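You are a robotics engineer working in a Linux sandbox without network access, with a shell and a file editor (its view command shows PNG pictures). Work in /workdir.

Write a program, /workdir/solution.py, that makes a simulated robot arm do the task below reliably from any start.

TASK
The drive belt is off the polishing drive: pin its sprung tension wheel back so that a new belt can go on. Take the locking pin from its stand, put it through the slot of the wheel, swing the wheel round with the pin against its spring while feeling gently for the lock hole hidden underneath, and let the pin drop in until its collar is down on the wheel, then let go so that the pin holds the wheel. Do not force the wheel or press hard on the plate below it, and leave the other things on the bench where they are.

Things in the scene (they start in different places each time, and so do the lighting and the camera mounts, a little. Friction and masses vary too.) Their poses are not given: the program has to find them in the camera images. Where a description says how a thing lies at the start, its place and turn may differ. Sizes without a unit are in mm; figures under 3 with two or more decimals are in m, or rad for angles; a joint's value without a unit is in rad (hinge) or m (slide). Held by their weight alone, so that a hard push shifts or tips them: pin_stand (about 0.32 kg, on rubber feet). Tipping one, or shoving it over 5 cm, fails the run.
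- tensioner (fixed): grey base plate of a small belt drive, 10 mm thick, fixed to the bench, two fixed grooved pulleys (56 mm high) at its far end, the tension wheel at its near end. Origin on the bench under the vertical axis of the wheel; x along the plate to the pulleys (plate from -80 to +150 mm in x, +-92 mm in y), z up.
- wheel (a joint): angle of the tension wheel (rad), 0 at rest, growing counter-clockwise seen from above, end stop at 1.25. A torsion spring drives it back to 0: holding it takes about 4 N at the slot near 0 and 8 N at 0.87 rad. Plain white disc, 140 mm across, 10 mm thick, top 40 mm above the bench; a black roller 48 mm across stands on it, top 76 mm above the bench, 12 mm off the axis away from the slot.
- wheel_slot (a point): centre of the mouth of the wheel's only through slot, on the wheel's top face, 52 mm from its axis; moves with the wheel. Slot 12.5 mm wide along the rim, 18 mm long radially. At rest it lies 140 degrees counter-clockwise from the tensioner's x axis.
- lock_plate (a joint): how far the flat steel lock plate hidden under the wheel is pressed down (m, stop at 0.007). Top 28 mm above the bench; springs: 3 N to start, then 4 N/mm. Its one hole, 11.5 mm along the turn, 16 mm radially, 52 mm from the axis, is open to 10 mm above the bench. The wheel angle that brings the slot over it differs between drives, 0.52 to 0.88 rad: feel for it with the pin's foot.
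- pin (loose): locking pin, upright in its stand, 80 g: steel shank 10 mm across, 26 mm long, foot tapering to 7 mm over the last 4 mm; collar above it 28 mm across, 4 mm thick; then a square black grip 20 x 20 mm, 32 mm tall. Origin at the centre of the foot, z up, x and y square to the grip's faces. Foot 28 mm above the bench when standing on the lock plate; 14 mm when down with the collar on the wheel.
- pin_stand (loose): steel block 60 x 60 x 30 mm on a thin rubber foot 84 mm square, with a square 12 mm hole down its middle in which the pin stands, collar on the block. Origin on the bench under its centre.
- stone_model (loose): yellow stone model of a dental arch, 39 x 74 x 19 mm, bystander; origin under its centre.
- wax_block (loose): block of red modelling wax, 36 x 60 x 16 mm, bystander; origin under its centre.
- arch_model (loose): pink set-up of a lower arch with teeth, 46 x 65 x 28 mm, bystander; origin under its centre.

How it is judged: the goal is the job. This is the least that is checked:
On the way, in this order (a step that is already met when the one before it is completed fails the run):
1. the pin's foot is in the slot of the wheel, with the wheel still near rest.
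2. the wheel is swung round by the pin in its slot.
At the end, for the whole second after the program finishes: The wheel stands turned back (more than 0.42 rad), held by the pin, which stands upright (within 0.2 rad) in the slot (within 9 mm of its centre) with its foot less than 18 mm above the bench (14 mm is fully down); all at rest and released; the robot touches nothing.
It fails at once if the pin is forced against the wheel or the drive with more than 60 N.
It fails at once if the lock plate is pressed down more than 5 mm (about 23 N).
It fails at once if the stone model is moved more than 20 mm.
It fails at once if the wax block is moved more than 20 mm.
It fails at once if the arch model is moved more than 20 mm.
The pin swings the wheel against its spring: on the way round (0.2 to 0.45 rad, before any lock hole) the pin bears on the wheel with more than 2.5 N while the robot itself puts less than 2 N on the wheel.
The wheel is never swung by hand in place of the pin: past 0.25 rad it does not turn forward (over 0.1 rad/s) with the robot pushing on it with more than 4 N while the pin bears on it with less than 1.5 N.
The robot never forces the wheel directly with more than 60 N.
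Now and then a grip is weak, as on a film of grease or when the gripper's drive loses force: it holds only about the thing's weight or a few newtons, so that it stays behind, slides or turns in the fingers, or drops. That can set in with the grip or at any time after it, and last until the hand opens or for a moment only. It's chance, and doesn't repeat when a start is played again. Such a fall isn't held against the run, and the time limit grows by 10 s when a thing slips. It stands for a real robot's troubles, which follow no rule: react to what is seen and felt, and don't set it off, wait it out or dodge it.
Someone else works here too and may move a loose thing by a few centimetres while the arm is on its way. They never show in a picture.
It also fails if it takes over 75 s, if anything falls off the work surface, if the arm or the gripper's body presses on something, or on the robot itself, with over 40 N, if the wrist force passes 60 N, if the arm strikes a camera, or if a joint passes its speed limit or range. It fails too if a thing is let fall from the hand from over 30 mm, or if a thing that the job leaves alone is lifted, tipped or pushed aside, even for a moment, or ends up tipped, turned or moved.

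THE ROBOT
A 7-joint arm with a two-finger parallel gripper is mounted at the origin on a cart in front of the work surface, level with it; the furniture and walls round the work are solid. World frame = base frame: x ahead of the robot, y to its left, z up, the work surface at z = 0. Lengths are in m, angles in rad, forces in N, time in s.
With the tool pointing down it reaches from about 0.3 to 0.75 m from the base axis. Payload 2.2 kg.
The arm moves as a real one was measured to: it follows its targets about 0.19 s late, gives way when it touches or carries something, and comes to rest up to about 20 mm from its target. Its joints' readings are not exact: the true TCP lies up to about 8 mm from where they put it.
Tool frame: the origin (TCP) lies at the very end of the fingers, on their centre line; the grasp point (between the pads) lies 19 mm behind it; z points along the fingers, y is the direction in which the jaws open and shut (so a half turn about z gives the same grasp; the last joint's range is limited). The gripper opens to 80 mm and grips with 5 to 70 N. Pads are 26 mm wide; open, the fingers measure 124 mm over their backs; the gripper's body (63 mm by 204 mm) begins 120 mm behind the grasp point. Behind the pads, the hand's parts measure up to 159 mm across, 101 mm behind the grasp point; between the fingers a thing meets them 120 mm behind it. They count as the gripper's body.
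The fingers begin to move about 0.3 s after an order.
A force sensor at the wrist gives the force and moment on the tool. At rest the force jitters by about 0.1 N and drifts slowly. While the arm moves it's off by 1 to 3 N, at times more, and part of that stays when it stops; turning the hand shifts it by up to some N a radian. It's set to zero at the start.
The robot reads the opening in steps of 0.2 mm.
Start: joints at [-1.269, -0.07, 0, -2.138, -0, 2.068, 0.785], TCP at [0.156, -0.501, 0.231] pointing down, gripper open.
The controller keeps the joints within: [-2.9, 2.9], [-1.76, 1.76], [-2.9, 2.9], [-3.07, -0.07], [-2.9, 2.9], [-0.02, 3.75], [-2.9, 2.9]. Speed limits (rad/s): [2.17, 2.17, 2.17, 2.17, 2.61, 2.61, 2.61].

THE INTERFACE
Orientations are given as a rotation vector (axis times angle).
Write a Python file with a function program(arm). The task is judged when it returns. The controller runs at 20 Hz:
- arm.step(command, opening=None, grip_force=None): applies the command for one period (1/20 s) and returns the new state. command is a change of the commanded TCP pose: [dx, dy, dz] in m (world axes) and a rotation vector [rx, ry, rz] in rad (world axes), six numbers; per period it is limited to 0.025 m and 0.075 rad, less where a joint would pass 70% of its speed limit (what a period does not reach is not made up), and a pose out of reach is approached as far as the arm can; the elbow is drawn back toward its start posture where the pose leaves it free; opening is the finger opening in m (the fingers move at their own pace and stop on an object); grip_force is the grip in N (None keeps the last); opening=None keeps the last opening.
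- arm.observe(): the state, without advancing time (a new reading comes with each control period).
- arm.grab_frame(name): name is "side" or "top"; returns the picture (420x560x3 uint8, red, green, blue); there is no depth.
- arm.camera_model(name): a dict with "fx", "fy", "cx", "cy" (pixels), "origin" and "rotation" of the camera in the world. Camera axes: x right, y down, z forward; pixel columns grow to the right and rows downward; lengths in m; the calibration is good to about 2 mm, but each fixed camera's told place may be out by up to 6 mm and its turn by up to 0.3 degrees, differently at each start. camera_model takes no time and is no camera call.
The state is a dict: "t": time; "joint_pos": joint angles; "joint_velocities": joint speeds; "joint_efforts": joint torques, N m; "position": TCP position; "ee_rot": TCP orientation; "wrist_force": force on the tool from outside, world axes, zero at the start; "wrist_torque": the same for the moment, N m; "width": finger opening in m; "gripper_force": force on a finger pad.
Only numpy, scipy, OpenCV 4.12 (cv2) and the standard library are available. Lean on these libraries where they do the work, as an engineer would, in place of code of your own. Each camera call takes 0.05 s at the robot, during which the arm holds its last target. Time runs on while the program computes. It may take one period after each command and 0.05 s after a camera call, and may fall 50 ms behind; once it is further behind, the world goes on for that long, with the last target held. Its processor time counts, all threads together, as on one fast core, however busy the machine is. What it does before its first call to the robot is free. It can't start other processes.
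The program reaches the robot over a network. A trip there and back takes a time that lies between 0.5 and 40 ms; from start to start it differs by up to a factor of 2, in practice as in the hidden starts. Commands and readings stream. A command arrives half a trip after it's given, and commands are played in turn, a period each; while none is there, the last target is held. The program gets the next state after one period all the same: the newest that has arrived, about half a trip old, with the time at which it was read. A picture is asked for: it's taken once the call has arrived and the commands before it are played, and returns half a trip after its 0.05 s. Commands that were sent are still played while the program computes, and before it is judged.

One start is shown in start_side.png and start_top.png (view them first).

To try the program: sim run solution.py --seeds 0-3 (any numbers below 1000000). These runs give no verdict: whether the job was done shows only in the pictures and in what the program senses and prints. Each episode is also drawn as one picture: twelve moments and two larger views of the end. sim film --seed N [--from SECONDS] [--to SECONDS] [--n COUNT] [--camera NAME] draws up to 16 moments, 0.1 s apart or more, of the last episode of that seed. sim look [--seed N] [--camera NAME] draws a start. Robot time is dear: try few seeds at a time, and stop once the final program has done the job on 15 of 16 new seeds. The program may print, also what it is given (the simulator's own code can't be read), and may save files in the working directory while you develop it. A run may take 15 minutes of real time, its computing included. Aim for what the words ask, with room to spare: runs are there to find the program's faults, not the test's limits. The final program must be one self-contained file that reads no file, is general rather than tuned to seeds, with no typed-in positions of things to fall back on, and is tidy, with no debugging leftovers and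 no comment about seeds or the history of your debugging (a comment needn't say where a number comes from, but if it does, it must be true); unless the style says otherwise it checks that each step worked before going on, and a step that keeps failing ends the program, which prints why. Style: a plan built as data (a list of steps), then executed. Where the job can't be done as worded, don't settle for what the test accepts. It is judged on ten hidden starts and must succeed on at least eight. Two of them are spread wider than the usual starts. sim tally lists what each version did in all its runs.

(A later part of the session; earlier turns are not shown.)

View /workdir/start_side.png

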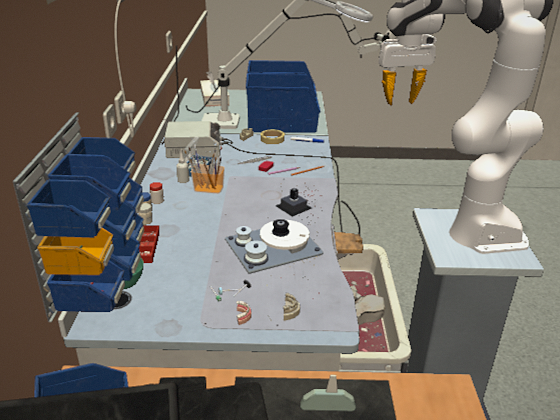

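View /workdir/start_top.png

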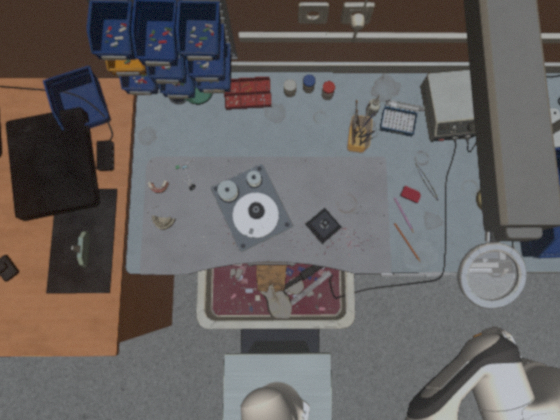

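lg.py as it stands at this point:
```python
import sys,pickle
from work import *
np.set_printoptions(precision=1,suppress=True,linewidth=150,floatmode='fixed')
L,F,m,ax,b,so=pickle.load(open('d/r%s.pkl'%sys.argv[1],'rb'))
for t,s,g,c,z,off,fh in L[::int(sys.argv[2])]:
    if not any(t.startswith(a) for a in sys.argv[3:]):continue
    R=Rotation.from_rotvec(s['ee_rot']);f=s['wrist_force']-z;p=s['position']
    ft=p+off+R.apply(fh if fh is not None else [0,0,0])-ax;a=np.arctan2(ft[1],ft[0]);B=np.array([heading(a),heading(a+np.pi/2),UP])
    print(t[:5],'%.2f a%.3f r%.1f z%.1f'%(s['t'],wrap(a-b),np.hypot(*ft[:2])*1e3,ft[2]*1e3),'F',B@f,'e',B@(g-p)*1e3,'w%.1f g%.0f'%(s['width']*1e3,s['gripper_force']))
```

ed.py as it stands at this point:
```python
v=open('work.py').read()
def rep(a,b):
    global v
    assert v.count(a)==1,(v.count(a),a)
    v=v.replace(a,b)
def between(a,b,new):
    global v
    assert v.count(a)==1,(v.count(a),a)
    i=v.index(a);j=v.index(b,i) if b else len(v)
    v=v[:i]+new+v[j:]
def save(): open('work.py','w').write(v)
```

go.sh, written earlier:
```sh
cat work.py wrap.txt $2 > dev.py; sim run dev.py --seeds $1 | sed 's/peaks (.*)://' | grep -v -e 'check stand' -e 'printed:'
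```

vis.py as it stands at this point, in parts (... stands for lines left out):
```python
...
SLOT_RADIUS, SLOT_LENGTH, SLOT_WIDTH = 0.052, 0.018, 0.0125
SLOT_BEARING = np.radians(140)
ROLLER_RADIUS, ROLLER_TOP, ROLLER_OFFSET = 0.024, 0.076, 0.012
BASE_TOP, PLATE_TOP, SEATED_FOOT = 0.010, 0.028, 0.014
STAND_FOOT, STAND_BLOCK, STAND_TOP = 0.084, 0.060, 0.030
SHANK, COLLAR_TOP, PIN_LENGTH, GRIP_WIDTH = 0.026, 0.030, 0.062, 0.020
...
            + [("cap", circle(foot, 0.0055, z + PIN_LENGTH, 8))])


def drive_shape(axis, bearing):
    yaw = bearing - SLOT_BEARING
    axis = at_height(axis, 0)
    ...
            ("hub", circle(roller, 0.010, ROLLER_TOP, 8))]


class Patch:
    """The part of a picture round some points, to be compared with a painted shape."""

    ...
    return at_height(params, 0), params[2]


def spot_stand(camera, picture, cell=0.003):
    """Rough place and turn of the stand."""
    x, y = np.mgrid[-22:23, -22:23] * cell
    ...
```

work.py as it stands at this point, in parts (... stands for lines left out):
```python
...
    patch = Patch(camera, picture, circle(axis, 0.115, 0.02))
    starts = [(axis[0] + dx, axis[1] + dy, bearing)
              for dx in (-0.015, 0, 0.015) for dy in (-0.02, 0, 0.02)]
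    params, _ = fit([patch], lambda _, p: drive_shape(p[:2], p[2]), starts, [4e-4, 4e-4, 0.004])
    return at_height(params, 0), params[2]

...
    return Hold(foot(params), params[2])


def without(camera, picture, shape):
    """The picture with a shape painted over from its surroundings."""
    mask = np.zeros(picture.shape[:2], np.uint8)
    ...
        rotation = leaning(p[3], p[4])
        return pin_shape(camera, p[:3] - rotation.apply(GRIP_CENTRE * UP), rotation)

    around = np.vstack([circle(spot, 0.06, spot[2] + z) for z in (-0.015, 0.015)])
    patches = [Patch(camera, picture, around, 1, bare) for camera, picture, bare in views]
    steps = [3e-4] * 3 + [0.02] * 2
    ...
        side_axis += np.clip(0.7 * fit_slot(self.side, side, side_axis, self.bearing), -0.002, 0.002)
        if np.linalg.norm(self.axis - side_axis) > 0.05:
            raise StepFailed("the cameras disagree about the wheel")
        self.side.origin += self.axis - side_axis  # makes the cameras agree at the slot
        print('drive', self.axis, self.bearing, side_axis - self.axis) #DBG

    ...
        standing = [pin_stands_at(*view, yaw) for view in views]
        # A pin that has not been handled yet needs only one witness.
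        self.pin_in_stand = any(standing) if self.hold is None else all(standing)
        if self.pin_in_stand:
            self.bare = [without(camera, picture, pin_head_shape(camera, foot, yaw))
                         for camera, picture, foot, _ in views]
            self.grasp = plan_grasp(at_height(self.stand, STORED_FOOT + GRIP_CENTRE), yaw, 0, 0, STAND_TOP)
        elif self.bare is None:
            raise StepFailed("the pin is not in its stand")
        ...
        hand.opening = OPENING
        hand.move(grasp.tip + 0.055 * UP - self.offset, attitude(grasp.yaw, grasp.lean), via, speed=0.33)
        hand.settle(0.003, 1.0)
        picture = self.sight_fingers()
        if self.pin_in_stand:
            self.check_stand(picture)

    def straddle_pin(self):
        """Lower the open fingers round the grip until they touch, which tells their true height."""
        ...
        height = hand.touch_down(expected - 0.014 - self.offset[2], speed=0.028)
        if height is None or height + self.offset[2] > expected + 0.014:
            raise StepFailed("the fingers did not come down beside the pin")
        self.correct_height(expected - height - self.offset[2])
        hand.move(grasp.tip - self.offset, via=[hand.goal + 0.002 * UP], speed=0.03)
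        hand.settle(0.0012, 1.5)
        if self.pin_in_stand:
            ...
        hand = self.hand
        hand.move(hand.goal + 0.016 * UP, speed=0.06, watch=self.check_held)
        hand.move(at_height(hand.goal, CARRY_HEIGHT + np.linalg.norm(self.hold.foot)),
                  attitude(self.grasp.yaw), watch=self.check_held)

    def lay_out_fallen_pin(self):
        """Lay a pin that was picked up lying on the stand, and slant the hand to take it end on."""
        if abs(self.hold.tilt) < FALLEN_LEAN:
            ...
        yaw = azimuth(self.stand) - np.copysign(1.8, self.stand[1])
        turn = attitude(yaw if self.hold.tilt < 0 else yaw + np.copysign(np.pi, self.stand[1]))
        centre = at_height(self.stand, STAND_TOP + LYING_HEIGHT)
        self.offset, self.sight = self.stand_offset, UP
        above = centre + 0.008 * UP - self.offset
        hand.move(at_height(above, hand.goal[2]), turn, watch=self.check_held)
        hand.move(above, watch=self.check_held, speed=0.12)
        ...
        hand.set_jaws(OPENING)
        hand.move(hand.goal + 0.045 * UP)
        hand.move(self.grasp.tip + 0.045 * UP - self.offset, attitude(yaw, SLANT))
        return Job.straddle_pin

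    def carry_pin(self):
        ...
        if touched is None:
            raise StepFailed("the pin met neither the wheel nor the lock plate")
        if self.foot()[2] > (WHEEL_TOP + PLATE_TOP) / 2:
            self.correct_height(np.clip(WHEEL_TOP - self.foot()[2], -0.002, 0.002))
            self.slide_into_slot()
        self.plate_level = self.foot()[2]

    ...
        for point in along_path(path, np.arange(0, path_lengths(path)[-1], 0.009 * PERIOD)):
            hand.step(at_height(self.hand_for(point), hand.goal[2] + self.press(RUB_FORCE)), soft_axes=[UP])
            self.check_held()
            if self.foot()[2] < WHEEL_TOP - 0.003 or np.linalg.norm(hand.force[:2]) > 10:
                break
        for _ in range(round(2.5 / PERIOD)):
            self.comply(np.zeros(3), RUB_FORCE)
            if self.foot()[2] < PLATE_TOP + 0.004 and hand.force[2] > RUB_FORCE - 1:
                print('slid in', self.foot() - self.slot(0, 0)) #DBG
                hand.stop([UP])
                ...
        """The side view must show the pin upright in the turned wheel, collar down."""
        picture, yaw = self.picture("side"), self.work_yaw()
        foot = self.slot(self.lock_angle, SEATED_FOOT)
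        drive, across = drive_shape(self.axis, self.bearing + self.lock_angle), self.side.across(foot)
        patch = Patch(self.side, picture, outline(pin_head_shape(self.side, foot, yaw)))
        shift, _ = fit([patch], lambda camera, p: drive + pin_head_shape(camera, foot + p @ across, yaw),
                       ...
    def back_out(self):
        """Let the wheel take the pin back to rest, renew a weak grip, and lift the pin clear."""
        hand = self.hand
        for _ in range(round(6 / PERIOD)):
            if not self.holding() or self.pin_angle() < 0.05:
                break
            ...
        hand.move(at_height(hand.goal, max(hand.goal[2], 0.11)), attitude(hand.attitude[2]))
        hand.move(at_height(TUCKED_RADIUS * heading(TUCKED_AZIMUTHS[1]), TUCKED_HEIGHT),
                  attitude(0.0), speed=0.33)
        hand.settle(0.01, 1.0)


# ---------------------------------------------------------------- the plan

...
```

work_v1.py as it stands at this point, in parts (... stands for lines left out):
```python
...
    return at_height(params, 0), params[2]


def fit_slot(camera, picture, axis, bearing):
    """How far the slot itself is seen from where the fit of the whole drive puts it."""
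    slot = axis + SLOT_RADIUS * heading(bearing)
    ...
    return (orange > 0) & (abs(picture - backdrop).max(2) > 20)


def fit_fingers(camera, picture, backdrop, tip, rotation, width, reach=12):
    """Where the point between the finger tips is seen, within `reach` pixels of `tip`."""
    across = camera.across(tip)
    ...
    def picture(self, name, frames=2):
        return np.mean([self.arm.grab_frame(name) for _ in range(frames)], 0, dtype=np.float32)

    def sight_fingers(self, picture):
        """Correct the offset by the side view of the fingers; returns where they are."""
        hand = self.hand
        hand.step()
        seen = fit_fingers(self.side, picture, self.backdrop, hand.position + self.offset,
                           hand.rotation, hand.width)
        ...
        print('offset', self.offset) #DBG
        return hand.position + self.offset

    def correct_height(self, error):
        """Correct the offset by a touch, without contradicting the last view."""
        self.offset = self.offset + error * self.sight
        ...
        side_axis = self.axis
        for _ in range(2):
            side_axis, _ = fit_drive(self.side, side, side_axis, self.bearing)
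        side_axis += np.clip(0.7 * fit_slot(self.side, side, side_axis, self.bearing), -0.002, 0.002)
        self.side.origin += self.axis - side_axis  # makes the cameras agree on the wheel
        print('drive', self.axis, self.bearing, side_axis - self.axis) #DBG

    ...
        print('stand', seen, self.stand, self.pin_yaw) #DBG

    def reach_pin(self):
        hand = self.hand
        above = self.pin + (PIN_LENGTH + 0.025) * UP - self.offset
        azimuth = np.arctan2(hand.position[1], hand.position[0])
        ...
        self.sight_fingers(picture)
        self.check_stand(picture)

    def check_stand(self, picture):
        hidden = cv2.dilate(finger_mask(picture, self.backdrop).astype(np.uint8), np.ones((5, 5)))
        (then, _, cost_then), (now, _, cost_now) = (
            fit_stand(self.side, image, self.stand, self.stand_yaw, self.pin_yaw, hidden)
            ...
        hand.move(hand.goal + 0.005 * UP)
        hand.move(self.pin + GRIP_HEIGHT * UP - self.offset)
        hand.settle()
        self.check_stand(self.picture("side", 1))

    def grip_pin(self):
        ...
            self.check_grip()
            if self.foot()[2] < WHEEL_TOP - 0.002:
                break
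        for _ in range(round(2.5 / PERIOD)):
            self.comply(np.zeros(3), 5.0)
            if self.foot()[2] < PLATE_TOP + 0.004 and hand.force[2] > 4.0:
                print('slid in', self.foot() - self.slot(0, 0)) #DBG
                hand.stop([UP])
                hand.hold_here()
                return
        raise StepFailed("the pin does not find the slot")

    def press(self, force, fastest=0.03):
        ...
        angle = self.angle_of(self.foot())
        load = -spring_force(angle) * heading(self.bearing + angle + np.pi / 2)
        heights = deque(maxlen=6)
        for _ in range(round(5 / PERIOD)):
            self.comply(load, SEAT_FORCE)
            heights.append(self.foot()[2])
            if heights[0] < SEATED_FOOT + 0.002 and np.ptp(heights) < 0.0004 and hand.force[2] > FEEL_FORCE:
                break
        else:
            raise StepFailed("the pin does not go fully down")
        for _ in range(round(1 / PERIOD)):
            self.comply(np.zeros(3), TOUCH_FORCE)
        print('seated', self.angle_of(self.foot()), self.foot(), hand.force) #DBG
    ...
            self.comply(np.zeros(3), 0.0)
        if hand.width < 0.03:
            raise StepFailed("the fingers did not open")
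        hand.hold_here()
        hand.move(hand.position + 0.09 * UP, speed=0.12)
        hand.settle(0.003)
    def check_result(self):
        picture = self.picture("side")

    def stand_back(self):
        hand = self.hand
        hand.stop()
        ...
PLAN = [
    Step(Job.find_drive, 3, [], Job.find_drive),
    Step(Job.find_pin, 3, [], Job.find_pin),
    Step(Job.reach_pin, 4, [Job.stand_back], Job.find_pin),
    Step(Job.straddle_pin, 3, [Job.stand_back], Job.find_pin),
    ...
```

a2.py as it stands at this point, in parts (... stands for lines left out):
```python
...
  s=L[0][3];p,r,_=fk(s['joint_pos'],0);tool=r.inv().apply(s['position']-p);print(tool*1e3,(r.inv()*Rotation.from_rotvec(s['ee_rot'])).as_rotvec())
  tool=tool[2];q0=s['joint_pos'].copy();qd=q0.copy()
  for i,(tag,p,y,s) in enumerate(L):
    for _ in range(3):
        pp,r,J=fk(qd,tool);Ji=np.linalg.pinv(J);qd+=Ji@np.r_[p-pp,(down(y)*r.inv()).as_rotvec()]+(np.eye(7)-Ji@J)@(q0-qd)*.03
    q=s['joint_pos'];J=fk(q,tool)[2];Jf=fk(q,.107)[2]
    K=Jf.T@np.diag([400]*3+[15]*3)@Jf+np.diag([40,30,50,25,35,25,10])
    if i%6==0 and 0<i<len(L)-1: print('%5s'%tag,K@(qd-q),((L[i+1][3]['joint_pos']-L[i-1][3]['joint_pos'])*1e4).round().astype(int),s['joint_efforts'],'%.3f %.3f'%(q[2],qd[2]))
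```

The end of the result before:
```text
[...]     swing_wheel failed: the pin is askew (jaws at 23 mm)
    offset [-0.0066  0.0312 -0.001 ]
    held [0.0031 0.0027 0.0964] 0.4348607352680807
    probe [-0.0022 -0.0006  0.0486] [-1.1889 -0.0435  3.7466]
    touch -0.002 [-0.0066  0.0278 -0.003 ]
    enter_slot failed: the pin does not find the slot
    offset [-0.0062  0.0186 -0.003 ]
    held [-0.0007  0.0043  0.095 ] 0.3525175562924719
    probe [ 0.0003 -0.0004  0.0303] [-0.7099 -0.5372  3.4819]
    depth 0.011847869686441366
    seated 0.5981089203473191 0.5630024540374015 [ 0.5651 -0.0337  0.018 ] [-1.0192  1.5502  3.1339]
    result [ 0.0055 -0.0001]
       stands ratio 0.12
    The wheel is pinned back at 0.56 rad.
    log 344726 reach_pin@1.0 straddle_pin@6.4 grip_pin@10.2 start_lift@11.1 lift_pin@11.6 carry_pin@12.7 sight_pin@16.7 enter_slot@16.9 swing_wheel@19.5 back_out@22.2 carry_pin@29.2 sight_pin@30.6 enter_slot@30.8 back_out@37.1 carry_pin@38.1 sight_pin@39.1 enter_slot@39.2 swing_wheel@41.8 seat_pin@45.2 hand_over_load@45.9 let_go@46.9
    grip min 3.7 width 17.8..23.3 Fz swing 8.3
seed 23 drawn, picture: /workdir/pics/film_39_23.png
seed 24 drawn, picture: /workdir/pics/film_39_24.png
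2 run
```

```bash
cd /workdir; python3 lg.py 344726 6 back carry | tail -36; cat > f_stop.txt <<'E'
def fault(s,t,k):
    if t=='swing_wheel' or t=='back_out': raise SystemExit
E
sh go.sh 23 f_stop.txt | grep -e log -e slid -e probe -e drive;  sim film --seed 22 --from 50 --to 56 --n 2 --camera side; ls -t d | head -3
```

View /workdir/pics/film_37_22.png

```text
carry 16.26 a-0.021 r52.8 z62.5 F [-1.5  1.8 -1.1] e [-0.6  1.1  1.5] w17.8 g50
carry 16.56 a-0.020 r51.8 z64.4 F [-1.9  2.1 -0.8] e [ 0.3  1.0 -0.4] w17.8 g50
back_ 22.41 a0.693 r52.4 z27.9 F [-2.5 -2.5  6.0] e [ -3.2 -13.4  -3.6] w49.1 g4
back_ 22.71 a0.566 r50.5 z28.8 F [-3.0 -2.8  2.9] e [ -2.5 -12.7   1.0] w50.0 g3
back_ 23.01 a0.422 r49.8 z30.7 F [ 0.3 -6.1 11.5] e [ -2.8 -12.5   0.7] w25.8 g38
back_ 23.31 a0.261 r49.6 z38.0 F [-2.0 -3.9  0.2] e [ -1.4 -12.3   0.6] w19.5 g47
back_ 23.61 a0.220 r49.8 z38.7 F [-1.2 -1.8  1.3] e [ -2.6 -16.6  -0.4] w19.3 g47
back_ 23.91 a0.183 r50.8 z38.8 F [-0.9 -1.0  0.8] e [ -4.0 -19.3   0.0] w18.6 g48
back_ 24.21 a0.169 r51.0 z38.8 F [-0.4 -0.1  0.7] e [ -4.7 -21.7  -0.2] w18.6 g47
back_ 24.51 a0.135 r51.3 z39.0 F [0.3 0.2 2.7] e [ -4.7 -22.7  -0.5] w18.4 g48
back_ 24.81 a0.126 r51.5 z39.3 F [-0.5  0.5  0.2] e [ -4.8 -24.0   0.5] w18.4 g48
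back_ 25.11 a0.124 r51.5 z39.3 F [-0.8  1.0  0.5] e [ -5.5 -25.5  -0.5] w18.4 g48
back_ 25.41 a0.122 r51.5 z39.3 F [-0.7  1.2  0.5] e [ -6.3 -26.4  -1.4] w18.4 g48
back_ 25.71 a0.121 r51.4 z39.3 F [-0.6  1.5  1.2] e [ -7.1 -27.2  -2.0] w18.4 g48
back_ 26.01 a0.115 r51.3 z39.2 F [-0.2  1.9  1.5] e [ -7.2 -27.5  -1.6] w18.4 g48
back_ 26.31 a0.114 r51.2 z39.3 F [-0.0  1.8  1.3] e [ -7.2 -27.6  -1.0] w18.4 g48
back_ 26.61 a0.114 r51.2 z39.3 F [-0.0  1.8  1.0] e [ -7.3 -27.7  -0.9] w18.4 g48
back_ 26.91 a0.114 r51.2 z39.3 F [-0.0  1.9  1.0] e [ -7.3 -27.9  -0.8] w18.4 g48
back_ 27.21 a0.106 r51.1 z39.5 F [0.2 1.7 1.0] e [ -7.0 -27.9  -1.1] w18.2 g48
back_ 27.51 a0.106 r51.1 z39.5 F [0.2 1.6 1.1] e [ -6.8 -28.4  -1.0] w18.2 g48
back_ 27.81 a0.106 r51.1 z39.5 F [0.1 1.6 1.2] e [ -6.6 -28.8  -1.1] w18.2 g48
back_ 28.11 a0.106 r51.1 z39.5 F [0.2 1.8 1.1] e [ -6.3 -29.1  -0.9] w18.2 g48
back_ 28.41 a0.106 r52.2 z40.6 F [ 0.3  1.4 -0.2] e [-0.9  0.0  6.7] w18.2 g48
back_ 28.71 a0.094 r50.9 z47.0 F [-0.1  2.7 -0.4] e [ 0.6  0.7 16.7] w18.0 g48
back_ 29.01 a0.013 r48.2 z68.3 F [ 0.3 -0.8  0.5] e [2.7 4.7 8.9] w18.2 g48
carry 29.31 a0.019 r49.2 z81.3 F [-0.1 -0.4  0.4] e [ 2.4  0.9 -1.8] w18.2 g48
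carry 29.61 a-0.047 r51.6 z80.2 F [-0.9 -0.9  0.1] e [ 0.3  2.5 -8.5] w18.2 g48
carry 29.91 a-0.032 r54.0 z67.2 F [-0.6 -0.2 -0.2] e [-1.9  1.8 -3.2] w18.2 g48
carry 30.21 a-0.029 r53.4 z62.0 F [-0.4 -0.3  0.5] e [-1.3  1.6  2.0] w18.2 g48
carry 30.51 a-0.017 r52.3 z63.4 F [-0.2 -0.3  0.4] e [-0.2  1.0  0.6] w18.2 g48
back_ 37.27 a-0.119 r53.8 z34.1 F [0.5 0.3 4.5] e [0.1 0.1 4.1] w18.2 g49
back_ 37.57 a-0.127 r53.9 z35.4 F [ 0.0 -0.1 -0.8] e [ 0.0  0.5 18.6] w18.2 g48
back_ 37.87 a-0.164 r51.6 z49.9 F [ 0.3 -0.5 -0.5] e [ 2.4  2.6 19.9] w18.2 g48
carry 38.17 a-0.155 r52.2 z70.9 F [-0.3  0.1  0.3] e [0.8 4.1 3.1] w18.2 g48
carry 38.47 a-0.051 r53.0 z71.9 F [0.6 0.2 0.1] e [-1.0  2.7 -3.0] w18.2 g48
carry 38.77 a0.008 r53.9 z65.4 F [-0.3 -0.0 -0.0] e [-1.8 -0.3 -1.4] w18.2 g48
    drive [0.5286 0.1009 0.    ] 2.5034092624614557 [0.0021 0.014  0.    ]
    probe [0.0004 0.0008 0.0392] [-0.9894 -0.2018  3.951 ]
    slid in [-0.0069 -0.0055  0.0271]
    log 329542 reach_pin@1.1 straddle_pin@6.6 grip_pin@11.1 start_lift@11.9 lift_pin@12.4 carry_pin@13.6 sight_pin@16.8 enter_slot@16.9
picture: /workdir/pics/part_2_22.png
r329542.pkl
r344726.pkl
r351523.pkl
```

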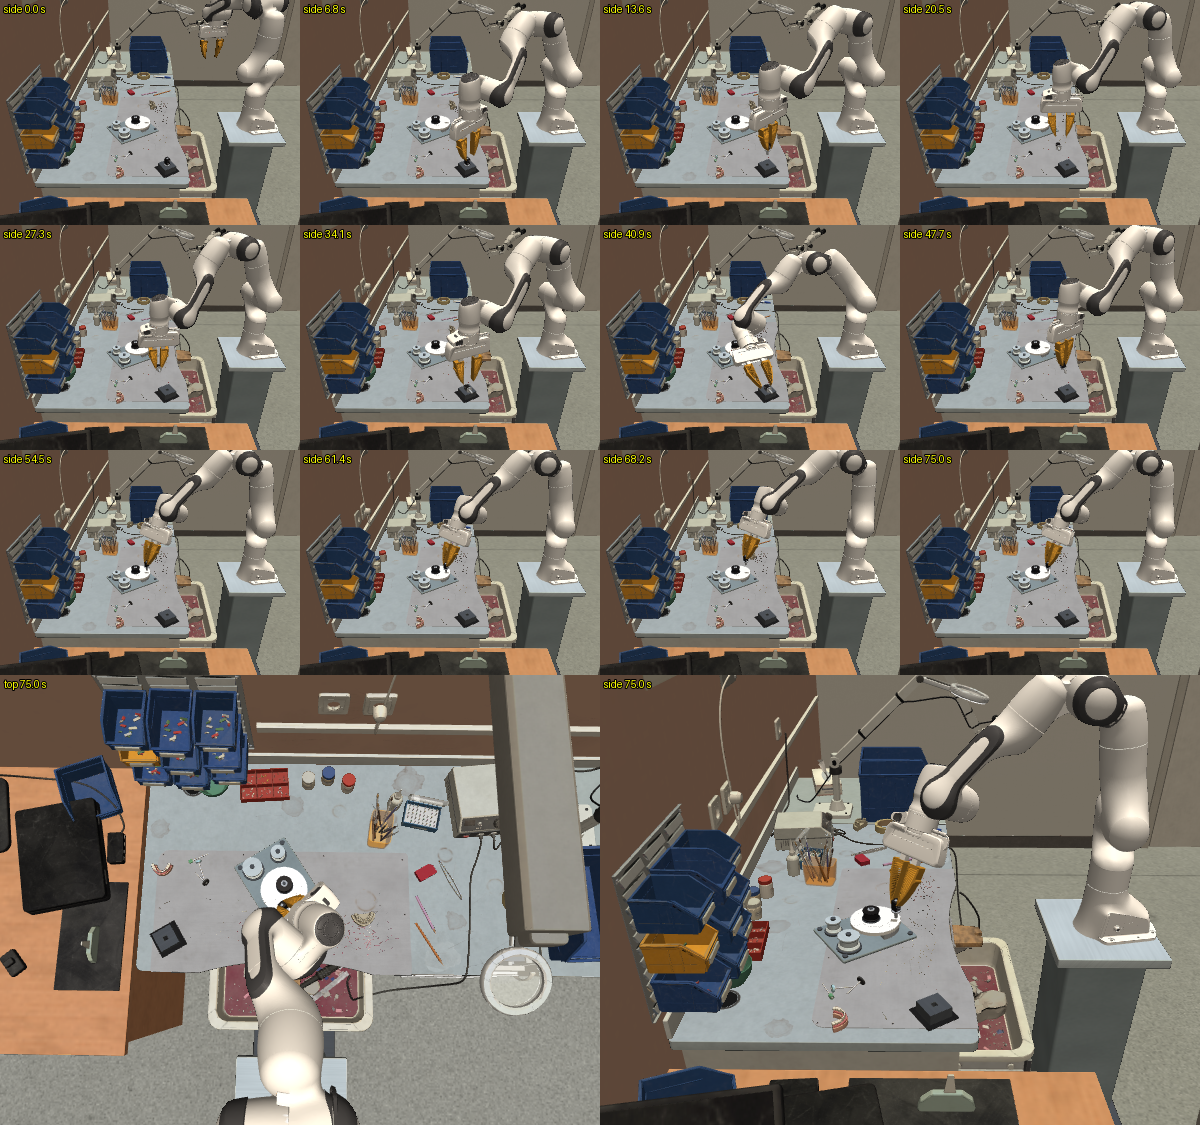

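```bash
cd /workdir; python3 lg.py 329542 4 enter | tail -28; cat > ov.py <<'E'
import sys,pickle
from work import *
A=[];Z=12
def draw(im,S,c,shape,h=24):
    u=S.project(c).round().astype(int)-h;a=cv2.resize(im[u[1]:u[1]+2*h,u[0]:u[0]+2*h].astype('u1'),None,fx=Z,fy=Z,interpolation=cv2.INTER_CUBIC)
    for _,p in shape: cv2.polylines(a,[cv2.convexHull(((S.project(p)-u+.5)*Z).astype('i4'))],True,(0,255,0))
    return a
for n,k in [a.split(':') for a in sys.argv[1:]]:
    L,F,m,ax,b,so=pickle.load(open('d/r%s.pkl'%n,'rb'));S=Camera(m['side'],.7,.6);S.origin=so;T=Camera(m['top'],.3,.8)
    t,_,im,o=[f for f in F if f[0].startswith('sight')][int(k)];l=[l for l in L if l[1]['t']>o['t']+.2][0]
    R=Rotation.from_rotvec(o['ee_rot']);tip=o['position']+l[5];sl=at_height(ax,.04)+.03*heading(b)
    A.append(np.hstack([draw(F[0][2],T,sl,drive_shape(ax,b)),draw(F[2][2],S,sl,drive_shape(ax,b)),draw(im,S,tip-.01*UP,sum(finger_shapes(S,tip,R,o['width']),[])+pin_shape(S,tip+R.apply(l[6]),R*Rotation.from_euler('x',np.pi))[:2])]))
cv2.imwrite('t.png',np.vstack(A)[...,::-1])
E
python3 ov.py 329542:0 344726:1 344886:0
```

View /workdir/t.png

```text
enter 16.94 a-0.055 r48.5 z64.2 F [ 6.3 -0.8 -0.5] e [-0.1 -0.0  0.4] w18.0 g50
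enter 17.14 a-0.061 r48.6 z64.2 F [ 6.0 -0.9 -0.1] e [ 2.6  2.5 -8.0] w18.0 g50
enter 17.34 a-0.048 r51.0 z59.9 F [ 6.3 -1.5 -0.2] e [ 0.9  2.4 -5.9] w18.0 g50
enter 17.54 a-0.003 r52.9 z54.6 F [ 6.0 -0.9 -0.8] e [-0.9  0.1 -0.6] w18.0 g50
enter 17.74 a0.002 r53.1 z54.0 F [ 0.1 -0.2  0.4] e [-1.0 -0.1 -1.5] w18.0 g50
enter 17.94 a-0.015 r52.4 z53.7 F [-0.1 -0.1  0.5] e [-0.4  0.7 -4.2] w18.0 g50
enter 18.14 a-0.021 r52.1 z50.6 F [-0.0 -0.3 -0.0] e [-0.1  1.0 -4.1] w18.0 g50
enter 18.34 a-0.012 r52.4 z46.2 F [ 0.6  0.4 -0.0] e [-0.4  0.6 -2.7] w18.0 g50
enter 18.54 a-0.011 r52.4 z43.2 F [-0.0 -0.3  0.0] e [-0.4  0.6 -2.7] w18.0 g50
enter 18.74 a-0.013 r52.3 z40.8 F [0.3 0.2 0.5] e [-0.3  0.6 -3.3] w18.0 g50
enter 18.94 a-0.017 r52.1 z39.2 F [0.8 0.6 3.7] e [-0.1  0.8 -4.7] w18.0 g50
enter 19.14 a-0.036 r52.7 z40.1 F [ 0.2 -0.0  1.5] e [-0.7  0.5 -1.5] w18.0 g50
enter 19.34 a-0.035 r52.6 z40.1 F [ 0.5 -0.1  1.9] e [-0.5 -1.4 -4.8] w18.0 g50
enter 19.54 a-0.038 r52.4 z40.0 F [0.9 1.0 4.7] e [-0.3 -3.0 -7.2] w18.0 g50
enter 19.74 a-0.064 r51.9 z40.0 F [0.6 1.3 4.8] e [ 0.3 -2.0 -7.6] w18.0 g50
enter 19.94 a-0.088 r51.4 z40.0 F [0.8 1.1 5.1] e [ 0.6  1.1 -7.5] w18.0 g50
enter 20.14 a-0.088 r51.4 z40.0 F [0.9 0.9 5.2] e [ 0.5  2.9 -7.5] w18.0 g50
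enter 20.34 a-0.086 r51.4 z39.9 F [0.8 0.1 4.8] e [ 0.3  4.5 -7.1] w18.0 g50
enter 20.54 a-0.076 r51.4 z39.9 F [ 0.5 -1.1  4.8] e [ 0.2  5.8 -7.5] w18.0 g50
enter 20.74 a-0.025 r51.0 z39.9 F [ 0.4 -1.5  4.2] e [ 0.9  5.0 -7.8] w18.0 g50
enter 20.94 a0.040 r50.9 z39.8 F [ 0.1 -1.2  4.9] e [ 1.2  3.4 -8.0] w18.0 g50
enter 21.14 a0.102 r52.1 z38.8 F [-0.1 -0.6  1.1] e [ 0.7  1.6 -7.5] w18.0 g50
enter 21.34 a0.163 r54.8 z34.7 F [-0.2 -1.4  0.9] e [-0.9 -2.3 -7.7] w18.0 g50
enter 21.54 a0.162 r55.2 z32.8 F [-1.6 -1.9  0.9] e [ -1.6  -3.6 -10.1] w18.0 g50
enter 21.74 a0.162 r55.2 z31.0 F [-1.3 -2.1  1.5] e [ -2.7  -5.1 -12.0] w18.0 g50
enter 21.94 a0.156 r54.9 z27.1 F [-0.2 -0.2  6.2] e [ -3.5  -6.3 -11.7] w18.0 g50
```

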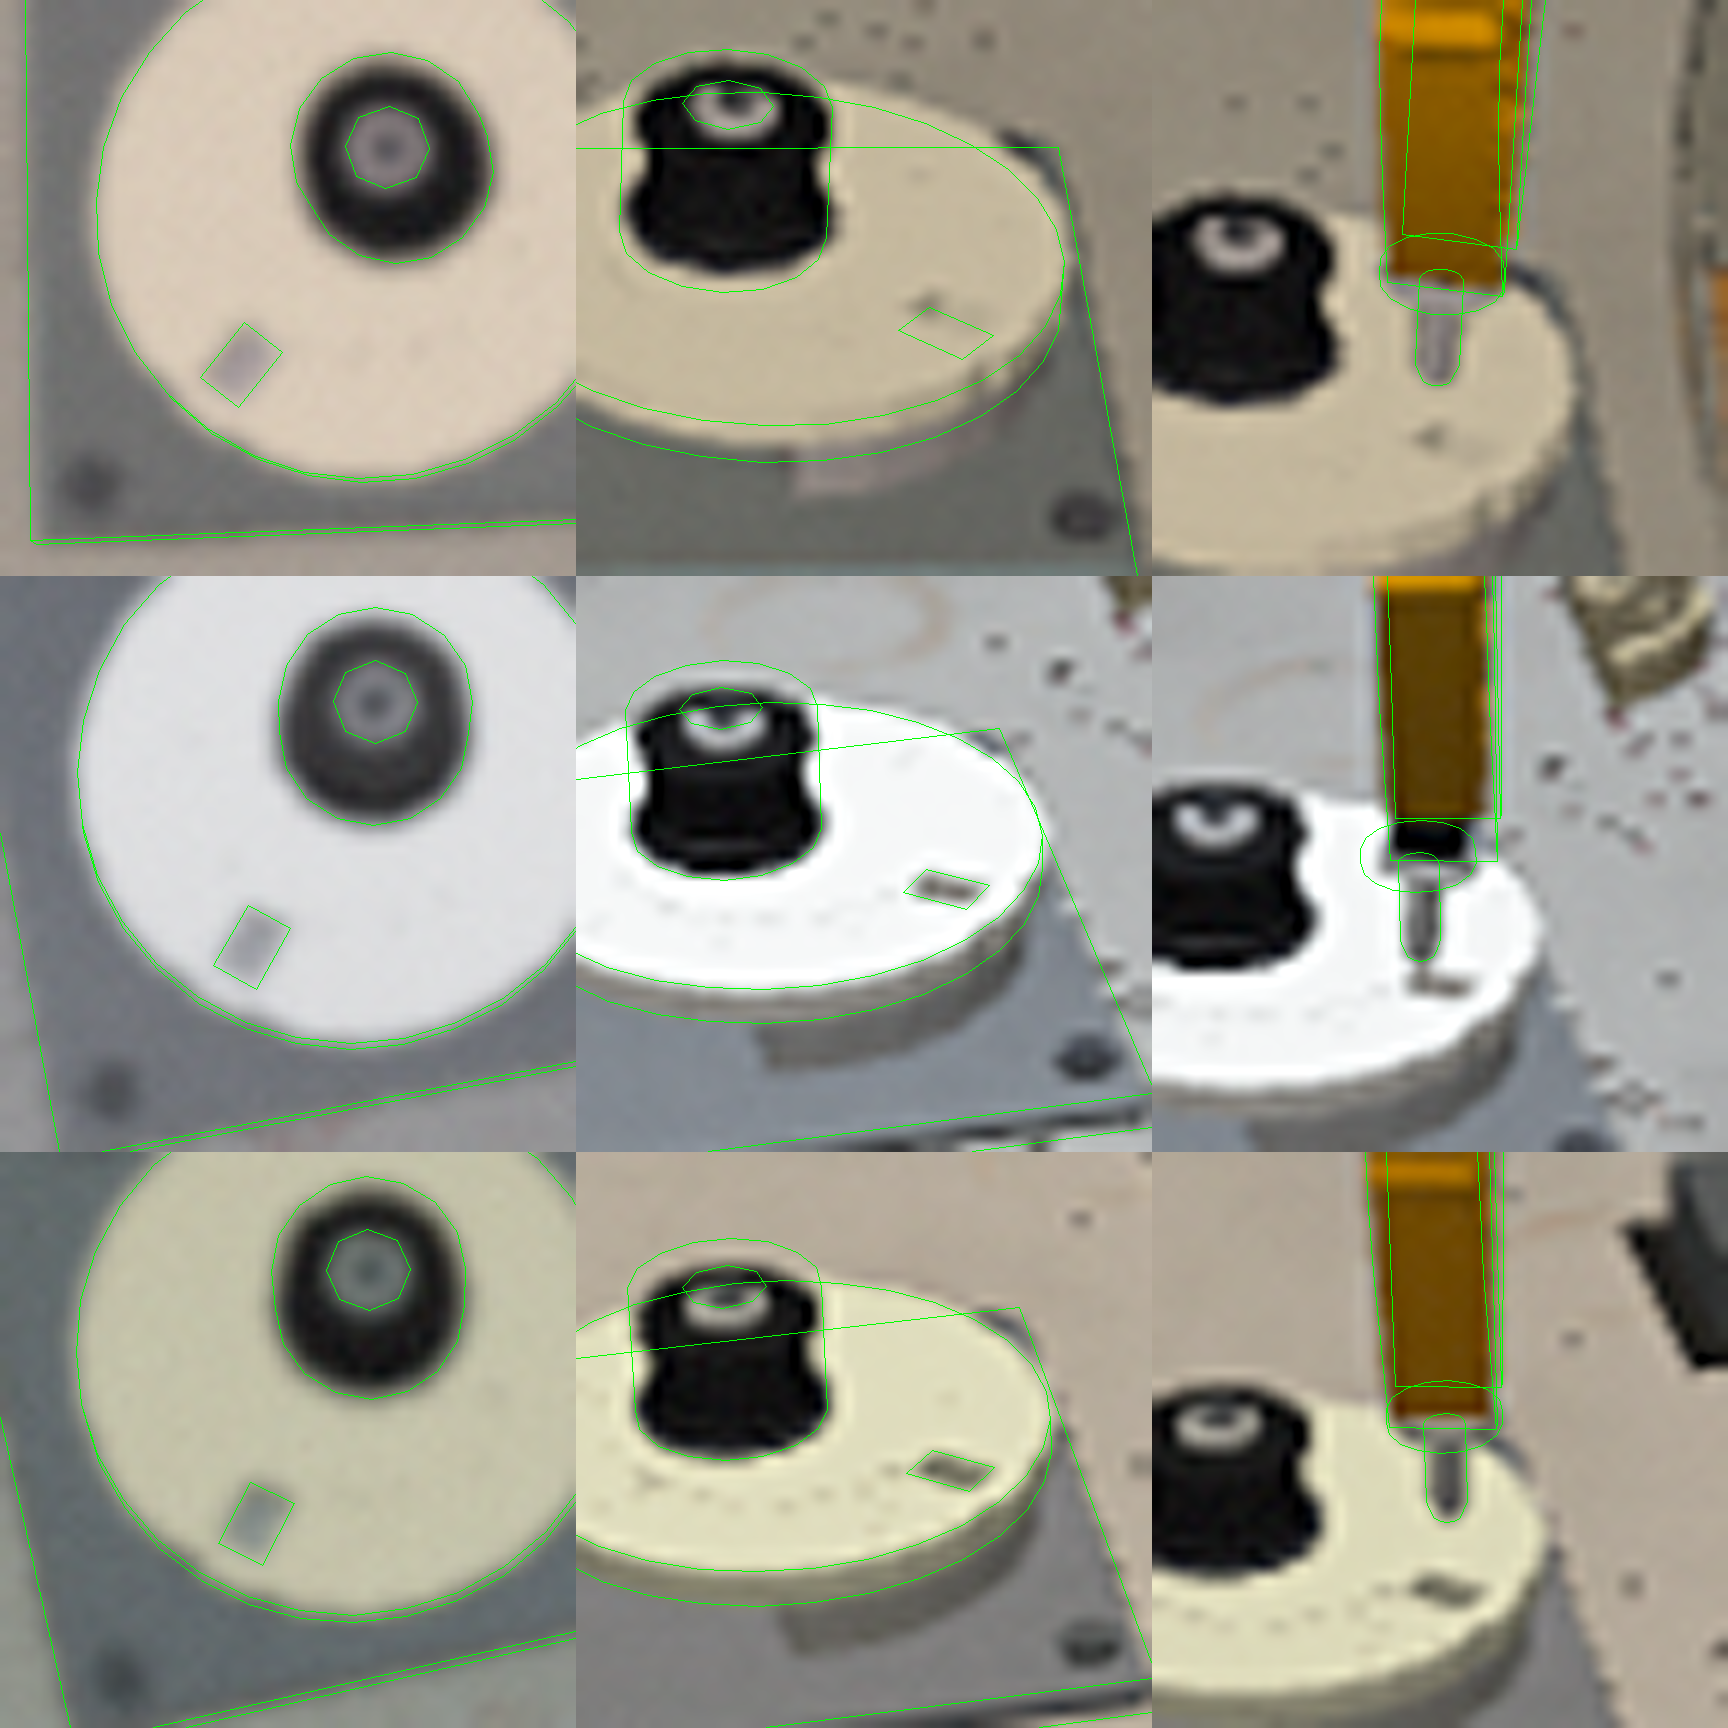

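```bash
cd /workdir; cat > cal.py <<'E'
import sys,pickle,glob
from work import *
np.set_printoptions(precision=1,suppress=True,linewidth=190,floatmode='fixed')
def ds(camera,axis,bearing,d):
    s=drive_shape(axis,bearing);axis=at_height(axis,0);r=axis-ROLLER_OFFSET*heading(bearing)
    lo,hi=[circle(axis,WHEEL_RADIUS,z,32) for z in (.03,.04)]
    rim=[(f'rim {k}',np.vstack([np.roll(x,-k,0)[:4] for x in (lo,hi)])) for k in range(0,32,3) if (lo[k]-axis)@(camera.origin-lo[k])>0]
    return s[:3]+rim+s[3:5]+[('roller',np.vstack([circle(r,d[0],.04),circle(r,d[0],.046),circle(r,.019,.058)])),('roller',np.vstack([circle(r,.019,.058),circle(r,d[1],d[2]-.004),circle(r,d[1],d[2])])),('hub',circle(r,d[3],d[4]))]
R=[]
for fn in sorted(glob.glob('d/r*.pkl')):
    L,F,m,ax,b,so=pickle.load(open(fn,'rb'));S=Camera(m['side'],.7,.6);S.origin=so
    im=F[2][2].astype('f4');P=[Patch(S,im,circle(ax,.115,.02))]
    p,c=fit(P,lambda c,p:ds(c,p[:2],b,p[2:]),[[*ax[:2],.024,.021,.072,.01,.073]],[3e-4]*7,8)
    R.append(p[2:]);print(fn,(p[:2]-ax[:2])*1e3,p[2:]*1e3,fit_slot(S,im,at_height(p,0),b)*1e3)
print(np.median(R,0)*1e3)
E
OMP_NUM_THREADS=1 python3 cal.py
```

```text
d/r316006.pkl [0.4 0.4] [23.9 22.4 68.3 11.3 69.5] [-0.6 -0.9  0.0]
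d/r316987.pkl [-0.5  0.2] [23.7 22.5 68.6 11.3 69.7] [ 0.6 -0.3  0.0]
d/r317703.pkl [0.1 0.8] [23.5 21.9 69.4 12.0 70.8] [-0.3 -1.1  0.0]
d/r320159.pkl [0.2 0.2] [23.5 22.1 69.0 12.3 70.5] [-0.7 -1.3  0.0]
d/r320403.pkl [0.2 0.1] [23.9 22.8 69.4 11.5 70.5] [-0.5 -0.2  0.0]
d/r321241.pkl [ 0.2 -0.3] [23.8 22.3 68.4 12.1 69.8] [-0.4  0.4  0.0]
d/r322413.pkl [-2.0  1.0] [24.0 23.2 69.5 10.9 70.0] [ 4.0 -1.8  0.0]
d/r325256.pkl [0.2 1.1] [23.7 22.2 68.6 11.8 70.0] [-0.3 -1.5  0.0]
d/r326519.pkl [ 0.3 -0.2] [24.0 22.6 68.4 11.9 70.3] [-0.3  0.1  0.0]
d/r326634.pkl [0.5 0.9] [23.5 22.6 69.0 11.7 70.7] [-0.7 -1.3  0.0]
d/r328048.pkl [-0.1  0.0] [23.8 22.5 69.2 11.6 70.3] [-0.6 -0.6  0.0]
d/r329542.pkl [-1.6 -7.0] [23.7 22.6 68.4 10.9 68.9] [ 2.2 -1.9  0.0]
d/r331158.pkl [0.2 0.2] [23.6 22.4 68.5 11.2 69.7] [-0.5 -1.3  0.0]
d/r334107.pkl [-0.1  0.2] [24.5 22.9 68.8 10.6 69.6] [ 0.2 -0.5  0.0]
d/r342163.pkl [0.0 1.1] [23.7 22.7 69.5 11.9 70.8] [-0.1 -1.6  0.0]
d/r344726.pkl [-0.4 -0.0] [23.3 22.3 69.0 12.1 70.1] [0.4 0.0 0.0]
d/r344886.pkl [-0.1 -0.3] [23.7 22.6 68.6 12.0 70.1] [-0.1  0.8  0.0]
d/r345092.pkl [0.5 0.8] [23.4 22.0 68.6 12.0 70.0] [-0.7 -1.1  0.0]
d/r345110.pkl [-0.1  0.1] [23.7 22.2 68.3 11.4 69.7] [ 0.4 -1.3  0.0]
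d/r345609.pkl [0.3 0.1] [23.6 22.4 68.7 12.1 70.2] [-0.4 -0.2  0.0]
d/r346228.pkl [1.0 1.3] [23.6 22.4 69.6 11.5 70.4] [-1.4 -1.8  0.0]
d/r346408.pkl [-0.2 -0.1] [23.7 22.6 69.7 12.0 71.1] [-0.2 -1.1  0.0]
d/r346770.pkl [ 0.1 -0.2] [23.8 22.4 69.0 11.5 70.1] [-0.7 -2.1  0.0]
d/r351523.pkl [-0.1 -0.4] [23.9 22.8 69.0 12.0 70.6] [-0.2  0.4  0.0]
[23.7 22.5 68.9 11.7 70.1]
```

```bash
cd /workdir; python3 - <<'E'
from ed import *
between("def drive_shape","class Patch",'''def drive_shape(camera, axis, bearing, angle=0.0):
    """The drive whose slot rests at `bearing`, with its wheel turned by `angle`."""
    yaw, slot = bearing - SLOT_BEARING, bearing + angle
    axis = at_height(axis, 0)
    base = [rectangle(axis + 0.035 * heading(yaw), yaw, 0.230, 0.184, z) for z in (0, BASE_TOP)]
    low, high = (circle(axis, WHEEL_RADIUS, z, 32) for z in (WHEEL_TOP - WHEEL_THICKNESS, WHEEL_TOP))
    rim = [(f"rim {k}", np.vstack([np.roll(ring, -k, 0)[:4] for ring in (low, high)]))
           for k in range(0, 32, 3) if (low[k] - axis) @ (camera.origin - low[k]) > 0]
    roller = [circle(axis - ROLLER_OFFSET * heading(slot), radius, z) for radius, z in ROLLER_PROFILE]
    return [("base edge", np.vstack(base)), ("base", base[1]),
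            ("rim", np.vstack([low, high])), *rim, ("wheel", high),
            ("slot", rectangle(axis + SLOT_RADIUS * heading(slot), slot,
                               SLOT_LENGTH, SLOT_WIDTH, WHEEL_TOP)),
            ("roller", np.vstack(roller[:3])), ("roller", np.vstack(roller[2:5])), ("hub", roller[5])]


''')
rep("BASE_TOP, PLATE_TOP","ROLLER_PROFILE = [(0.024, 0.040), (0.024, 0.046), (0.019, 0.058), (0.0225, 0.065),\n                  (0.0225, 0.069), (0.012, 0.070)]  # (radius, height)\nBASE_TOP, PLATE_TOP")
rep("drive_shape(p[:2], p[2]), starts, [","drive_shape(camera, p[:2], p[2]), starts,\n                    [")
rep("drive, across = drive_shape(self.axis, self.bearing + self.lock_angle), self.side.across(foot)","drive = drive_shape(self.side, self.axis, self.bearing, self.lock_angle)\n        across = self.side.across(foot)")
between("def fit_slot","def spot_stand","")
rep("        side_axis += np.clip(0.7 * fit_slot(self.side, side, side_axis, self.bearing), -0.002, 0.002)\n","")
rep("agree at the slot","agree on the wheel")
between("def fit_fingers","def without",'''def surroundings(point, radius, below, above):
    return np.vstack([circle(point, radius, point[2] + z) for z in (-below, above)])


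def spot_fingers(camera, picture, backdrop, tip, rotation, width, reach=12):
    """Roughly where the point between the finger tips is seen, within `reach` pixels of `tip`."""
    far, near = finger_shapes(camera, tip, rotation, width)
    patch = Patch(camera, picture, surroundings(tip, 0.05, 0, 0.03), margin=reach)
    painted = 1 - patch.coverage(far + near)[:, 0].reshape(patch.size)
    _, score, _, place = cv2.minMaxLoc(cv2.matchTemplate(
        finger_mask(picture, backdrop)[patch.window].astype(np.float32),
        painted[reach:-reach, reach:-reach].astype(np.float32), cv2.TM_CCOEFF_NORMED))
    if score < 0.6:
        raise StepFailed("the fingers cannot be seen")
    shift = (np.array(place) - reach) * [1, -1] * np.linalg.norm(tip - camera.origin) / camera.focal
    return tip + shift @ camera.across(tip)


def fit_empty_hand(camera, picture, backdrop, tip, rotation, width):
    """Where the point between the finger tips is seen."""
    tip = spot_fingers(camera, picture, backdrop, tip, rotation, width)
    across = camera.across(tip)

    def shape(_, shift):
        far, near = finger_shapes(camera, tip + shift @ across, rotation, width)
        return far + near

    patch = Patch(camera, picture, surroundings(tip, 0.05, 0, 0.03), backdrop=backdrop)
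    shift, _ = fit([patch], shape, [(0, 0)], [3e-4, 3e-4], outlier=40)
    return tip + shift @ across


def fit_full_hand(camera, picture, backdrop, tip, rotation, width, hold):
    """The same with the pin in the fingers, and how it sits there now if it last sat as in `hold`."""
    tip = spot_fingers(camera, picture, backdrop, tip, rotation, width)
    across = camera.across(tip)

    def turn(tilt):
        return Rotation.from_euler("xy", [np.pi, tilt])

    def foot(aside, slid, tilt):
        return hold.foot + [aside, 0, slid] + SHANK * (turn(hold.tilt).apply(UP) - turn(tilt).apply(UP))

    def shape(_, p, with_pin=True):
        shifted = tip + p[:2] @ across
        far, near = finger_shapes(camera, shifted, rotation, width)
        pin = pin_shape(camera, shifted + rotation.apply(foot(*p[2:])), rotation * turn(p[4]))
        return far + (pin if with_pin else []) + near

    patches = [Patch(camera, picture, surroundings(tip, 0.03, 0.055, 0.03), backdrop=backdrop)]
    slack = np.linalg.norm(hold.foot) - COLLAR_TOP
    starts = [(0, 0, aside, slid - slack, hold.tilt + tilt) for aside in (-0.006, 0, 0.006)
              for slid in np.arange(0, 0.028, 0.004) for tilt in (-0.3, 0, 0.3)]
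    params, cost = fit(patches, shape, starts, [3e-4] * 4 + [0.01], rounds=8)
    print('held', params, cost / misfit(patches, lambda _: shape(camera, params, with_pin=False))) #DBG
    if cost > 0.9 * misfit(patches, lambda _: shape(camera, params, with_pin=False)):
        raise StepFailed("the pin cannot be seen in the fingers")
    return tip + params[:2] @ across, Hold(foot(*params[2:]), params[4])


''')
rep("np.vstack([circle(spot, 0.06, spot[2] + z) for z in (-0.015, 0.015)])","surroundings(spot, 0.06, 0.015, 0.015)")
between("    def sight_fingers","    def correct_height",'''    def view_hand(self):
        """A side view, and the hand's supposed pose and opening in it."""
        hand, picture = self.hand, self.picture("side", 1)
        hand.step()
        return self.side, picture, self.backdrop, hand.position + self.offset, hand.rotation, hand.width

    def correct_by_sight(self, seen):
        """Correct the offset by where the finger tips are seen, keeping its height."""
        ray, offset = seen - self.side.origin, seen - self.hand.position
        self.sight = ray / ray[2]
        self.offset = offset + self.sight * (self.offset - offset)[2]
        print('offset', self.offset) #DBG

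''')
rep('''        picture = self.sight_fingers()
        if self.pin_in_stand:
            self.check_stand(picture)
''','''        if self.pin_in_stand:
            self.check_stand()
        self.correct_by_sight(fit_empty_hand(*self.view_hand()))
''')
rep('self.check_stand(self.picture("side", 1))','self.check_stand()')
rep('''def check_stand(self, picture):
''','''def check_stand(self):
        picture = self.picture("side", 1)
''')
rep('''        hand = self.hand
        for _ in range(3):
            self.check_held()
            picture, before = self.sight_fingers(), self.hold
            self.hold = fit_held_pin(self.side, picture, self.backdrop, hand.position + self.offset,
                                     hand.rotation, hand.width, before)
''','''        for _ in range(3):
            self.check_held()
            before = self.hold
            seen, self.hold = fit_full_hand(*self.view_hand(), before)
            self.correct_by_sight(seen)
''')
rep('''        self.correct_height(expected - height - self.offset[2])
        hand.move(grasp.tip - self.offset,''','''        early = height + self.offset[2] - expected
        if abs(grasp.hold.tilt) > FALLEN_LEAN and early > 0.004:  # a finger is on a ledge beside the pin
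            self.grasp = grasp = grasp._replace(tip=grasp.tip + (early - 0.001) * UP)
        else:
            self.correct_height(-early)
        hand.move(grasp.tip - self.offset,''')
rep('''                  attitude(self.grasp.yaw), watch=self.check_held)
''','''                  attitude(self.grasp.yaw), watch=self.check_held)
        self.offset = self.stand_offset
''')
rep("        self.offset, self.sight = self.stand_offset, UP\n","")
rep("        return Job.straddle_pin","        self.sight = UP  # the slanted hand may hide its fingers, so only the touch will count\n        return Job.straddle_pin")
rep("        hand.settle(0.01, 1.0)\n","        hand.settle(0.01, 1.0)\n        self.offset = self.stand_offset\n")
rep("-0.002, 0.002))\n            self.slide","-0.012, 0.002))\n            self.slide")
rep('''        hand = self.hand
        corners = 0.001 * np.array([(0, 0), (0, -6), (0, 7), (6, 7), (6, -9), (-6, -9), (-6, 9)])''','''        hand, level = self.hand, self.foot()[2]
        corners = 0.001 * np.array([(0, 0), (0, -7), (0, 9), (6, 9), (6, -10), (-6, -10), (-6, 10)])''')
rep("self.foot()[2] < WHEEL_TOP - 0.003 or","self.foot()[2] < level - 0.003 or")
between("            if self.foot()[2] < PLATE_TOP + 0.004 and hand.force[2] > RUB","        raise StepFailed(\"the pin does not find",'''            if self.foot()[2] < level - 0.008 and hand.force[2] > RUB_FORCE - 1:
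                print('slid in', self.foot() - self.slot(0, 0)) #DBG
                hand.stop([UP])
                hand.hold_here()
                self.offset = self.offset - at_height(mouth - self.slot(0, 0), 0)
                return
''')
rep('''        for _ in range(round(2.5 / PERIOD)):
            self.comply(np.zeros(3), RUB_FORCE)''','''        mouth = self.foot()
        for _ in range(round(2 / PERIOD)):
            self.comply(np.zeros(3), RUB_FORCE)''')
between("        for _ in range(round(6 / PERIOD)):","        hand.hold_here()\n        if self.holding() and",'''        for _ in range(round(5 / PERIOD)):
            angle = self.pin_angle()
            at_rest = angle < 0.2 and -hand.force @ self.forward(angle) < 1.0
            if at_rest or not self.holding():
                break
            in_hole = angle > FIRST_HOLE_ANGLE - 0.15 and self.foot()[2] < self.plate_level - 0.002
            self.comply(2 * self.forward(angle), -RUB_FORCE if in_hole else 1.0)
''')
save()
E
cat > ev.py <<'E'
import sys,pickle,glob,io,contextlib
from work import *
np.set_printoptions(precision=1,suppress=True,linewidth=190,floatmode='fixed');W=[]
for fn in sorted(glob.glob('d/r*.pkl')):
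    L,F,m,ax0,b0,so=pickle.load(open(fn,'rb'))
    def pic(tag,cam='side',n=1):
        f=[f for f in F if f[0].startswith(tag) and f[1]==cam][:n]
        return (np.mean([x[2] for x in f],0,dtype='f4'),f[-1][3]) if f else (None,None)
    class A:
        observe=lambda s:L[0][1];camera_model=lambda s,n:m[n];grab_frame=lambda s,n:pic('find_d',n)[0]
    im,o=pic('sight');bg=pic('find_pin')[0]
    if im is None or any(l[0]=='stand_back' for l in L):continue
    R=Rotation.from_rotvec(o['ee_rot']);off=[l for l in L if l[0]=='carry_pin'][0][5];s=io.StringIO()
    with contextlib.redirect_stdout(s):
        j=Job(A());j.find_drive();S=j.side;b=j.bearing;sl=j.slot(0,0)
        tip,h=fit_full_hand(S,im,bg,o['position']+off,R,o['width'],Hold(GRIP_HEIGHT*UP,0))
    ray=(tip-S.origin)/(tip-S.origin)[2];tip=tip+ray*(o['position']+off-tip)[2]
    sw=[l for l in L if l[0]=='swing_wheel'];t=heading(b+np.pi/2)
    c=[l for l in sw if (l[1]['wrist_force']-l[4])@t<-3.5]
    if not c: continue
    ft=lambda l:l[1]['position']+tip-o['position']+Rotation.from_rotvec(l[1]['ee_rot']).apply(h.foot)
    W.append([(ft(c[0])-sl)@t*1e3,ft(sw[0])[2]*1e3]);print(fn,h.foot*1e3,'%.2f'%h.tilt,np.array(W[-1]),s.getvalue().split()[-1][:4])
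print(np.mean(W,0),np.std(W,0))
E
OMP_NUM_THREADS=1 python3 ev.py
```

```text
d/r316006.pkl [ 0.9  0.0 34.2] 0.03 [ 4.3 22.0] 0.35
d/r316987.pkl [ 3.7  0.0 34.3] 0.06 [ 7.7 22.2] 0.37
d/r317703.pkl [ 2.0  0.0 33.0] 0.01 [ 2.5 26.7] 0.49
d/r320159.pkl [ 0.5 -0.0 33.1] -0.01 [ 2.7 26.6] 0.51
d/r320403.pkl [ 0.9  0.0 32.8] 0.01 [ 3.0 26.9] 0.48
d/r321241.pkl [-1.0  0.0 36.9] -0.01 [ 9.7 19.7] 0.20
d/r322413.pkl [-3.5 -0.0 33.6] -0.02 [ 4.8 25.5] 0.42
d/r325256.pkl [-1.2  0.0 33.5] -0.00 [ 3.6 25.6] 0.44
d/r326634.pkl [ 0.7  0.0 34.7] 0.01 [ 7.1 24.3] 0.34
d/r328048.pkl [-0.1  0.0 38.8] 0.00 [ 7.2 24.3] 0.27
d/r331158.pkl [-2.1 -0.0 34.9] -0.00 [ 7.1 24.1] 0.43
d/r334107.pkl [-1.3  0.0 33.2] -0.01 [ 3.5 26.1] 0.26
d/r342163.pkl [ 1.0  0.0 36.3] -0.00 [ 8.5 22.8] 0.35
d/r344726.pkl [ 2.0  0.0 36.2] 0.03 [ 9.6 22.6] 0.40
d/r344886.pkl [ 0.5  0.0 35.2] -0.01 [ 5.1 24.5] 0.33
d/r345110.pkl [-1.4  0.0 31.1] -0.12 [ 4.9 27.8] 0.46
d/r345609.pkl [-1.9  0.0 33.7] -0.02 [ 4.6 26.1] 0.38
d/r346228.pkl [-1.2  0.0 32.8] -0.05 [ 2.6 27.2] 0.39
d/r346408.pkl [-0.2  0.0 34.3] 0.01 [ 4.2 24.9] 0.31
[ 5.4 24.7] [2.3 2.1]
```

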